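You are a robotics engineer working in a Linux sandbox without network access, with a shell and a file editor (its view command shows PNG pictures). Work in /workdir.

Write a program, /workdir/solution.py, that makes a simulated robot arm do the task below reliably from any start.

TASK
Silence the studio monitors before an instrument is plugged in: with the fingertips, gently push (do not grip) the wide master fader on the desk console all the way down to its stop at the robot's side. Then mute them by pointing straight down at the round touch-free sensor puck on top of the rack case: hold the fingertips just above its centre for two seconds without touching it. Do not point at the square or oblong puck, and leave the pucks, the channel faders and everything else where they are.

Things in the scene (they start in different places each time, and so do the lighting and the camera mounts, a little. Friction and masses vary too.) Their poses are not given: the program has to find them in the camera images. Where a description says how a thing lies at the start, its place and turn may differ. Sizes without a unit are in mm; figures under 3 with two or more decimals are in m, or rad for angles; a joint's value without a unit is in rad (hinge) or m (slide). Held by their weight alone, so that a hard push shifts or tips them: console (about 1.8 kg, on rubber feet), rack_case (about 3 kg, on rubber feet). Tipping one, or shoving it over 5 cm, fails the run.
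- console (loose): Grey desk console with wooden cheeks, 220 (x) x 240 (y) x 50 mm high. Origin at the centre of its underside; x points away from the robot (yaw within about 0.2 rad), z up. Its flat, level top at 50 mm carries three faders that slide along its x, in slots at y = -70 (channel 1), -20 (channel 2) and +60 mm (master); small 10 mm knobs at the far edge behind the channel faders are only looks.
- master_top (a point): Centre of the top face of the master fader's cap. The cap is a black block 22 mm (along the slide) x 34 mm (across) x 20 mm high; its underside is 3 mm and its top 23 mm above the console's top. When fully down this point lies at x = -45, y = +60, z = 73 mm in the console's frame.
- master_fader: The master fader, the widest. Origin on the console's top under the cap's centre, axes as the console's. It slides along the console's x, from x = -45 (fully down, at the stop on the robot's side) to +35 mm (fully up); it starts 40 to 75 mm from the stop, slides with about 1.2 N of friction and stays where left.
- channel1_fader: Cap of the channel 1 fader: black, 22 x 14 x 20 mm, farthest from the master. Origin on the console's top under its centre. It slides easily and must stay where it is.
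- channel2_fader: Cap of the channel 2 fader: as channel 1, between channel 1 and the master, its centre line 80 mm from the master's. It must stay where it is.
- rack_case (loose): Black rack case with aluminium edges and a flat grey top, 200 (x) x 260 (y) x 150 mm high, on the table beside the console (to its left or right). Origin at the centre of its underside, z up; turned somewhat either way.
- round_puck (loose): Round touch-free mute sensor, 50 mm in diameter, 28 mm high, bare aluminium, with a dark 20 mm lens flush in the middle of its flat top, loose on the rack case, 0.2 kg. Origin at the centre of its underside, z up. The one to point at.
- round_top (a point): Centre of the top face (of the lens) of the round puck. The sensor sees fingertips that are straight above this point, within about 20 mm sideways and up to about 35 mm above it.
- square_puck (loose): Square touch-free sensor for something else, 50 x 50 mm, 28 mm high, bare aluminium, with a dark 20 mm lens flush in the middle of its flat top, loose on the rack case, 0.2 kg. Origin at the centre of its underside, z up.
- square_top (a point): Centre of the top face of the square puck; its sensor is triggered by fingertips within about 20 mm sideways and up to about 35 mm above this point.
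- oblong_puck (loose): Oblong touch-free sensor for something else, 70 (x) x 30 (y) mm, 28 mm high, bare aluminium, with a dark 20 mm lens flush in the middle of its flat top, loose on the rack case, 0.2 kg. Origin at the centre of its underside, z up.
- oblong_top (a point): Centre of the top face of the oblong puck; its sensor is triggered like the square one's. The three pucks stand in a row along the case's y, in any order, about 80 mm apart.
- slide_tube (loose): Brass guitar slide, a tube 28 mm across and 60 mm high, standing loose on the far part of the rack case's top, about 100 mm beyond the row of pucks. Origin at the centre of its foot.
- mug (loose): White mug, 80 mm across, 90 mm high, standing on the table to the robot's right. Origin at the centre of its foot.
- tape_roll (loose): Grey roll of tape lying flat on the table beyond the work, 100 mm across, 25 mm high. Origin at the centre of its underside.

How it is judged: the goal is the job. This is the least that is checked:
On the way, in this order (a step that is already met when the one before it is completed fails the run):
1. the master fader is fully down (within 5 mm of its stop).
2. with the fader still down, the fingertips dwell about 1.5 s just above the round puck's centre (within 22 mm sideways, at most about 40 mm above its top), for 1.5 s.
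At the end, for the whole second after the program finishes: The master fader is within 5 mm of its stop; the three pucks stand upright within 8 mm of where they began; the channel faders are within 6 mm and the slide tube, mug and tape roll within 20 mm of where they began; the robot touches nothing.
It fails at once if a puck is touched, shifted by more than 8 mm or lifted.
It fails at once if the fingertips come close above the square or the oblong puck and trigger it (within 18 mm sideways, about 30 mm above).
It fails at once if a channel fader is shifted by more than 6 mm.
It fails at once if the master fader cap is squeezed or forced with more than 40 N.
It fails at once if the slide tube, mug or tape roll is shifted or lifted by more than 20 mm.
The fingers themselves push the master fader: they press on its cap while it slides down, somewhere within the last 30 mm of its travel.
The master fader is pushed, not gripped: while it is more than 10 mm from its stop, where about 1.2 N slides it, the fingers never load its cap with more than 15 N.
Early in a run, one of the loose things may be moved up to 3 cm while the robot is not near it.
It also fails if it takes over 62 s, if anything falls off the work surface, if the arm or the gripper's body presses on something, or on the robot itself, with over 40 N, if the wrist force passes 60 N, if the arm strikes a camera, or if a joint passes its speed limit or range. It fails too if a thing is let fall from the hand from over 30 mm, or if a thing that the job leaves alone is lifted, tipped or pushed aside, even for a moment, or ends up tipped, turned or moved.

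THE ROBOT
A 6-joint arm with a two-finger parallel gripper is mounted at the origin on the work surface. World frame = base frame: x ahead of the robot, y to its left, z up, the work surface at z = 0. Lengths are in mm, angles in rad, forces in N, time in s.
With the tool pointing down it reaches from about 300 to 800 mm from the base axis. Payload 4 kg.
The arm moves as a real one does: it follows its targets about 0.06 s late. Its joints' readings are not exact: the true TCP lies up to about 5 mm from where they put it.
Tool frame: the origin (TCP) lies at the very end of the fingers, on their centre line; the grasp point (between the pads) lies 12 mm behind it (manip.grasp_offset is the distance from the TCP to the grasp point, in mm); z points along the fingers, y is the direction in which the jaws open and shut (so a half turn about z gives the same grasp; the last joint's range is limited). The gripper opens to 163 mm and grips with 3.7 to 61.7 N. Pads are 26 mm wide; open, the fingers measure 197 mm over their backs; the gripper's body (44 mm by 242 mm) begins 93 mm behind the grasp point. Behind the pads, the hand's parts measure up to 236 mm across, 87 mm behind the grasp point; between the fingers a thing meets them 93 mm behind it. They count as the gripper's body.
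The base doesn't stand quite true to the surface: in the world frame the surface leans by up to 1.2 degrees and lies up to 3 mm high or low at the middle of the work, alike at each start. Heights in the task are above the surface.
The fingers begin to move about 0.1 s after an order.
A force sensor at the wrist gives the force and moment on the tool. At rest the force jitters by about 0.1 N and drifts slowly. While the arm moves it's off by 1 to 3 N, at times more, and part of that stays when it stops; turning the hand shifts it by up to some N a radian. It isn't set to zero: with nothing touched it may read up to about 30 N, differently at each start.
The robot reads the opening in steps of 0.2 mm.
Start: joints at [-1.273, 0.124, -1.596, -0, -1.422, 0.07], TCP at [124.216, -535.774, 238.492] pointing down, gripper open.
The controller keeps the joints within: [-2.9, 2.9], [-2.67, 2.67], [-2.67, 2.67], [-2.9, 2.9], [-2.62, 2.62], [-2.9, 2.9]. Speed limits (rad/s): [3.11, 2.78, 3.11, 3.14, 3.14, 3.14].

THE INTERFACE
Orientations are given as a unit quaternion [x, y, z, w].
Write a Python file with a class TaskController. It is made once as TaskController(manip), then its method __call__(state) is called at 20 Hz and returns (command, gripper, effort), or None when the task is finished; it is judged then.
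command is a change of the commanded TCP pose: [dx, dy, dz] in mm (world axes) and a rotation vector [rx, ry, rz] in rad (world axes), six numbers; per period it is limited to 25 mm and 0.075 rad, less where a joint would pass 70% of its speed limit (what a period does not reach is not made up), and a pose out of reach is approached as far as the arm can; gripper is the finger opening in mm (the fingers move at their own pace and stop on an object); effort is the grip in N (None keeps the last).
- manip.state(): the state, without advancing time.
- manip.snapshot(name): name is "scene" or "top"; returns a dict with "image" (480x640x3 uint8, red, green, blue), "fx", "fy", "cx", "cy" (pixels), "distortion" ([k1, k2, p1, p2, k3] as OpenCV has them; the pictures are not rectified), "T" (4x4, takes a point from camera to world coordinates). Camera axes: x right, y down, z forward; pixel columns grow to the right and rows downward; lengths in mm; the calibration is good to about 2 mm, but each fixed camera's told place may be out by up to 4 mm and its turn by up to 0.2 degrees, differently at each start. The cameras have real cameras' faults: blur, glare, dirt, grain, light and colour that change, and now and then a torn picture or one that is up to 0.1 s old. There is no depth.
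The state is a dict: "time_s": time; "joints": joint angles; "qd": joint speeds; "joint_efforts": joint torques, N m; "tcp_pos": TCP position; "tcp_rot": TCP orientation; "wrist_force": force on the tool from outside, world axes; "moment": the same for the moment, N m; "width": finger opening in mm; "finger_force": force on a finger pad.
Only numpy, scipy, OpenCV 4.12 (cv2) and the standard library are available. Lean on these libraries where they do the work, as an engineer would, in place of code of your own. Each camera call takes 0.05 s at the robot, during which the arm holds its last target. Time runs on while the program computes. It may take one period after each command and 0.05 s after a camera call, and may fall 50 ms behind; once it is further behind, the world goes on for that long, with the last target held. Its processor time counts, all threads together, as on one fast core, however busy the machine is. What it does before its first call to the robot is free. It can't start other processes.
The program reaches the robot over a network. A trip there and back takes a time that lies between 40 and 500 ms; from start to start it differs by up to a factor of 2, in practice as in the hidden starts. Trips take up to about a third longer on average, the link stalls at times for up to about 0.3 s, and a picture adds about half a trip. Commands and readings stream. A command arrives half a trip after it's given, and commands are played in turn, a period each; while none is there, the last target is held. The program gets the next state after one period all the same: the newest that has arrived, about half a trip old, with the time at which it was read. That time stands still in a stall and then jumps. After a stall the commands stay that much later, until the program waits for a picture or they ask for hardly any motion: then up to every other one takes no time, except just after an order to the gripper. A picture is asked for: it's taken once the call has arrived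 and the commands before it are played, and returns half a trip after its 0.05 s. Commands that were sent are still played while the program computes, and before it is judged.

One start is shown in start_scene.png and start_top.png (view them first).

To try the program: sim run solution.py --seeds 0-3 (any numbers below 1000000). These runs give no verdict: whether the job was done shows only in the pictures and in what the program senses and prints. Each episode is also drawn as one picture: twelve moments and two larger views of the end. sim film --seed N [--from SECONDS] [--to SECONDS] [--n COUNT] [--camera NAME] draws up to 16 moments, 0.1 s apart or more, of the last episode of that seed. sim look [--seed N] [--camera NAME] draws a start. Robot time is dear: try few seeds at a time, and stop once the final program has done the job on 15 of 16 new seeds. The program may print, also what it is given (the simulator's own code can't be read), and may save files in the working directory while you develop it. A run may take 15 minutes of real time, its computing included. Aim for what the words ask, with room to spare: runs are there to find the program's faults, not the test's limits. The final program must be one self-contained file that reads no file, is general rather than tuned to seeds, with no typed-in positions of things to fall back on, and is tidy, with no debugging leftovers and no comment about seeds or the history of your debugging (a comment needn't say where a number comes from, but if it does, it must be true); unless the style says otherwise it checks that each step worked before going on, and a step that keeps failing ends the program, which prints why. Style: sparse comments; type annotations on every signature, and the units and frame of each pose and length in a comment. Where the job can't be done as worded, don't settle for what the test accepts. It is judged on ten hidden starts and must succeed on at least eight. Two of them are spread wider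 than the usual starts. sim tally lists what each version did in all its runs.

View /workdir/start_scene.png

View /workdir/start_top.png

```bash
cd /workdir; ls -la; sim --help; sim run --help; sim look --help; nproc; python3 -V
```

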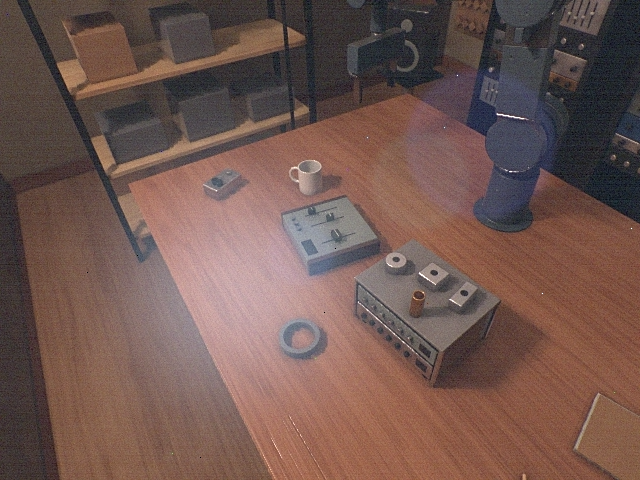

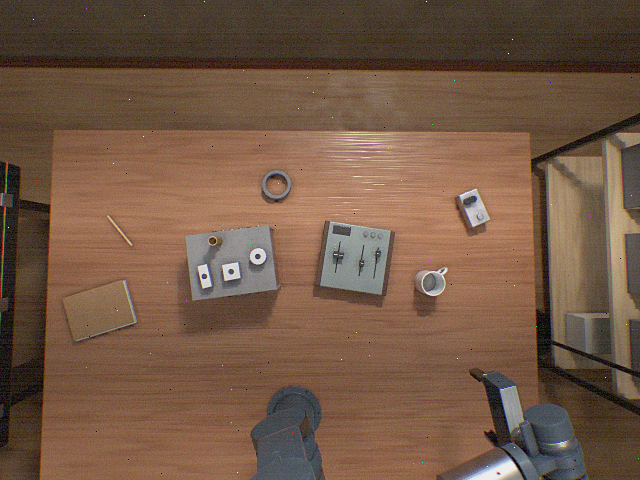

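```text
total 1204
drwxr-xr-x  3 agent agent   4096 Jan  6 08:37 .
drwxr-xr-x 23 root  root    4096 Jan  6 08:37 ..
drwxr-xr-x  2 agent agent   4096 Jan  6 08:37 pics
-rw-r--r--  1 agent agent 601282 Jan  1  1970 start_scene.png
-rw-r--r--  1 agent agent 617504 Jan  1  1970 start_top.png
usage: sim [-h] {run,look,film,tally} ...

positional arguments:
  {run,look,film,tally}

options:
  -h, --help            show this help message and exit
usage: sim run [-h] [--seeds SEEDS] [--film] program

positional arguments:
  program

options:
  -h, --help     show this help message and exit
  --seeds SEEDS
  --film
usage: sim look [-h] [--seed SEED] [--camera CAMERA]

options:
  -h, --help       show this help message and exit
  --seed SEED
  --camera CAMERA
4
Python 3.13.15
```

```bash
cd /workdir; mkdir -p data; cat > probe.py <<'E'
import pickle, time, numpy as np, os
class TaskController:
    def __init__(s, manip):
        s.m=manip
        print([a for a in dir(manip) if not a.startswith('_')], manip.state())
        fr={'top':[],'scene':[]}
        for i in range(6):
            for c in fr:
                fr[c].append(manip.snapshot(c)); print(c, manip.state()['time_s'])
        for c in fr: print({k:v for k,v in fr[c][0].items() if k!='image'})
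        n=len(os.listdir('data'))
        pickle.dump(fr,open(f'data/p{n}.pkl','wb'))
    def __call__(s,st): return None
E
sim run probe.py --seeds 0-1; ls -la data pics; sim look --seed 2; sim film --help
```

```text
seed 0: ran (2.67 s)
  peaks (forces smoothed over 0.04 s; joint_speed as a share of its limit): {'wrist_N': 0.02, 'joint_speed': 0.0}
  printed:
    ['IKError', 'grasp_offset', 'snapshot', 'state'] {'time_s': 0.0, 'joints': array([-1.27270325e+00,  1.24350522e-01, -1.59704145e+00,  4.88168387e-05,
           -1.42180045e+00,  7.02934294e-02]), 'qd': array([ 1.38770967e-03, -5.27716570e-04, -2.72017613e-03, -1.18990337e-03,
           -1.13144751e-03, -4.21410258e-05]), 'joint_efforts': array([ 6.04101317e-02, -2.90220517e+01,  2.34794285e+01, -8.40828760e-01,
           -2.07394375e-03,  3.16206889e-03]), 'tcp_pos': array([ 124.08141752, -535.28700294,  237.66791196]), 'tcp_rot': array([ 7.82887823e-01, -6.22162372e-01, -6.45975367e-04, -4.72346005e-04]), 'wrist_force': array([ 2.58026698,  4.91657024, -8.23253083]), 'moment': array([ 0.17392048, -0.00849797,  0.05030193]), 'finger_force': 0.0, 'width': 163.392}
    top 0.1
    scene 0.2083
    top 0.325
    scene 0.4417
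    top 0.55
    scene 0.6667
    top 0.7833
    scene 0.8917
    top 1.0083
    scene 1.125
    top 1.2333
    scene 1.35
    {'fx': 366.73, 'fy': 366.79, 'cx': 320.78, 'cy': 231.74, 'distortion': array([-3.283e-02,  3.659e-02, -2.300e-04,  3.000e-05, -1.260e-02]), 'T': array([[-5.94562502e-03, -9.97514404e-01,  7.02115582e-02,
             5.25000454e+02],
           [-9.99939663e-01,  5.28213842e-03, -9.63170654e-03,
            -6.98889099e+01],
           [ 9.23689884e-03, -7.02645883e-02, -9.97485623e-01,
             1.26452521e+03],
           [ 0.00000000e+00,  0.00000000e+00,  0.00000000e+00,
             1.00000000e+00]])}
    {'fx': 431.4, 'fy': 430.9333333333333, 'cx': 329.1466666666667, 'cy': 240.1, 'distortion': array([-5.457e-02,  6.415e-02,  2.800e-04, -1.000e-05, -2.073e-02]), 'T': array([[-8.53024905e-01,  3.69932299e-01, -3.68101353e-01,
             9.96472475e+02],
           [ 5.21868893e-01,  6.06254612e-01, -6.00090163e-01,
             5.95349351e+02],
           [ 1.17040960e-03, -7.03992499e-01, -7.10206442e-01,
             8.99301575e+02],
           [ 0.00000000e+00,  0.00000000e+00,  0.00000000e+00,
             1.00000000e+00]])}
seed 1: ran (2.77 s)
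  peaks (forces smoothed over 0.04 s; joint_speed as a share of its limit): {'wrist_N': 0.02, 'joint_speed': 0.0}
  printed:
    ['IKError', 'grasp_offset', 'snapshot', 'state'] {'time_s': 0.0, 'joints': array([-1.27270014e+00,  1.24353366e-01, -1.59704578e+00,  4.57272686e-05,
           -1.42179957e+00,  7.03016393e-02]), 'qd': array([-0.00028728,  0.00065303, -0.00236293, -0.00028263,  0.00352953,
            0.00207131]), 'joint_efforts': array([ 6.21363458e-02, -2.90324901e+01,  2.34833684e+01, -8.39646598e-01,
            6.72245926e-03,  7.39082139e-03]), 'tcp_pos': array([ 124.08159168, -535.28534017,  237.66433901]), 'tcp_rot': array([ 7.82886376e-01, -6.22164189e-01, -6.49438218e-04, -4.72863401e-04]), 'wrist_force': array([ 0.72036098, -4.71755646, -2.12369089]), 'moment': array([ 0.01999553, -0.00046205,  0.02026116]), 'finger_force': 0.0, 'width': 163.392}
    top 0.1
    scene 0.2167
    top 0.3417
    scene 0.4667
    top 0.5833
    scene 0.7083
    top 0.8333
    scene 0.95
    top 1.075
    scene 1.2
    top 1.3167
    scene 1.4417
    {'fx': 366.73, 'fy': 366.79, 'cx': 320.78, 'cy': 231.74, 'distortion': array([-3.283e-02,  3.659e-02, -2.300e-04,  3.000e-05, -1.260e-02]), 'T': array([[-2.02202580e-02, -9.96594694e-01,  7.99384601e-02,
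             5.09919947e+02],
           [-9.99777963e-01,  1.96809369e-02, -7.52892965e-03,
            -5.99141770e+01],
           [ 5.93002755e-03, -8.00729478e-02, -9.96771367e-01,
             1.28707177e+03],
           [ 0.00000000e+00,  0.00000000e+00,  0.00000000e+00,
             1.00000000e+00]])}
    {'fx': 431.4, 'fy': 430.9333333333333, 'cx': 329.1466666666667, 'cy': 240.1, 'distortion': array([-5.457e-02,  6.415e-02,  2.800e-04, -1.000e-05, -2.073e-02]), 'T': array([[-8.39828129e-01,  3.84292772e-01, -3.83415935e-01,
             9.98478004e+02],
           [ 5.42852141e-01,  5.93853463e-01, -5.93843092e-01,
             5.73098382e+02],
           [-5.16727227e-04, -7.06864294e-01, -7.07348996e-01,
             8.63000474e+02],
           [ 0.00000000e+00,  0.00000000e+00,  0.00000000e+00,
             1.00000000e+00]])}
2 run
data:
total 21624
drwxr-xr-x 2 agent agent     4096 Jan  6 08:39 .
drwxr-xr-x 4 agent agent     4096 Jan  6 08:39 ..
-rw-r--r-- 1 agent agent 11063395 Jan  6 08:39 p0.pkl
-rw-r--r-- 1 agent agent 11063395 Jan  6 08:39 p1.pkl

pics:
total 8
drwxr-xr-x 2 agent agent 4096 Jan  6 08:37 .
drwxr-xr-x 4 agent agent 4096 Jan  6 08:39 ..
picture: /workdir/pics/look_1.png
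usage: sim film [-h] [--seed SEED] [--from START] [--to STOP] [--n N]
                [--camera CAMERA]

options:
  -h, --help       show this help message and exit
  --seed SEED
  --from START
  --to STOP
  --n N
  --camera CAMERA
```

View /workdir/pics/look_1.png

```bash
cd /workdir; cat > v.py <<'E'
import pickle,numpy as np,cv2
def ortho(f,img,z,x0=250,x1=850,y0=-450,y1=450,r=1.5):
    X,Y=np.meshgrid(np.arange(x1,x0,-1/r),np.arange(y1,y0,-1/r),indexing='ij')
    P=np.stack([X,Y,0*X+z],-1).reshape(-1,3); T=f['T']
    c=(P-T[:3,3])@T[:3,:3]; x=c[:,0]/c[:,2]; y=c[:,1]/c[:,2]; r2=x*x+y*y; k=f['distortion']; g=1+k[0]*r2+k[1]*r2**2+k[4]*r2**3
    return cv2.remap(img,(x*g*f['fx']+f['cx']).reshape(X.shape).astype('f4'),(y*g*f['fy']+f['cy']).reshape(X.shape).astype('f4'),cv2.INTER_CUBIC)
if __name__=='__main__':
  o=[]
  for i in range(2):
    d=pickle.load(open(f'data/p{i}.pkl','rb')); row=[]
    for c in d:
        im=np.median([f['image'] for f in d[c]],0).astype('u1')
        row.append(ortho(d[c][0],im,100,350,750,-400,400,1.2))
    o.append(np.hstack(row))
  cv2.imwrite('o.png',np.vstack(o)[...,::-1])
E
python3 v.py; python3 -c "import matplotlib"
```

View /workdir/o.png

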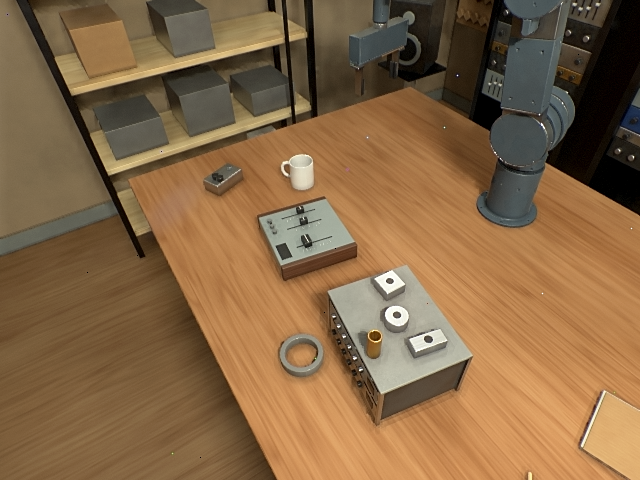

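```text
Traceback (most recent call last):
  File "<string>", line 1, in <module>
    import matplotlib
ModuleNotFoundError: No module named 'matplotlib'
```

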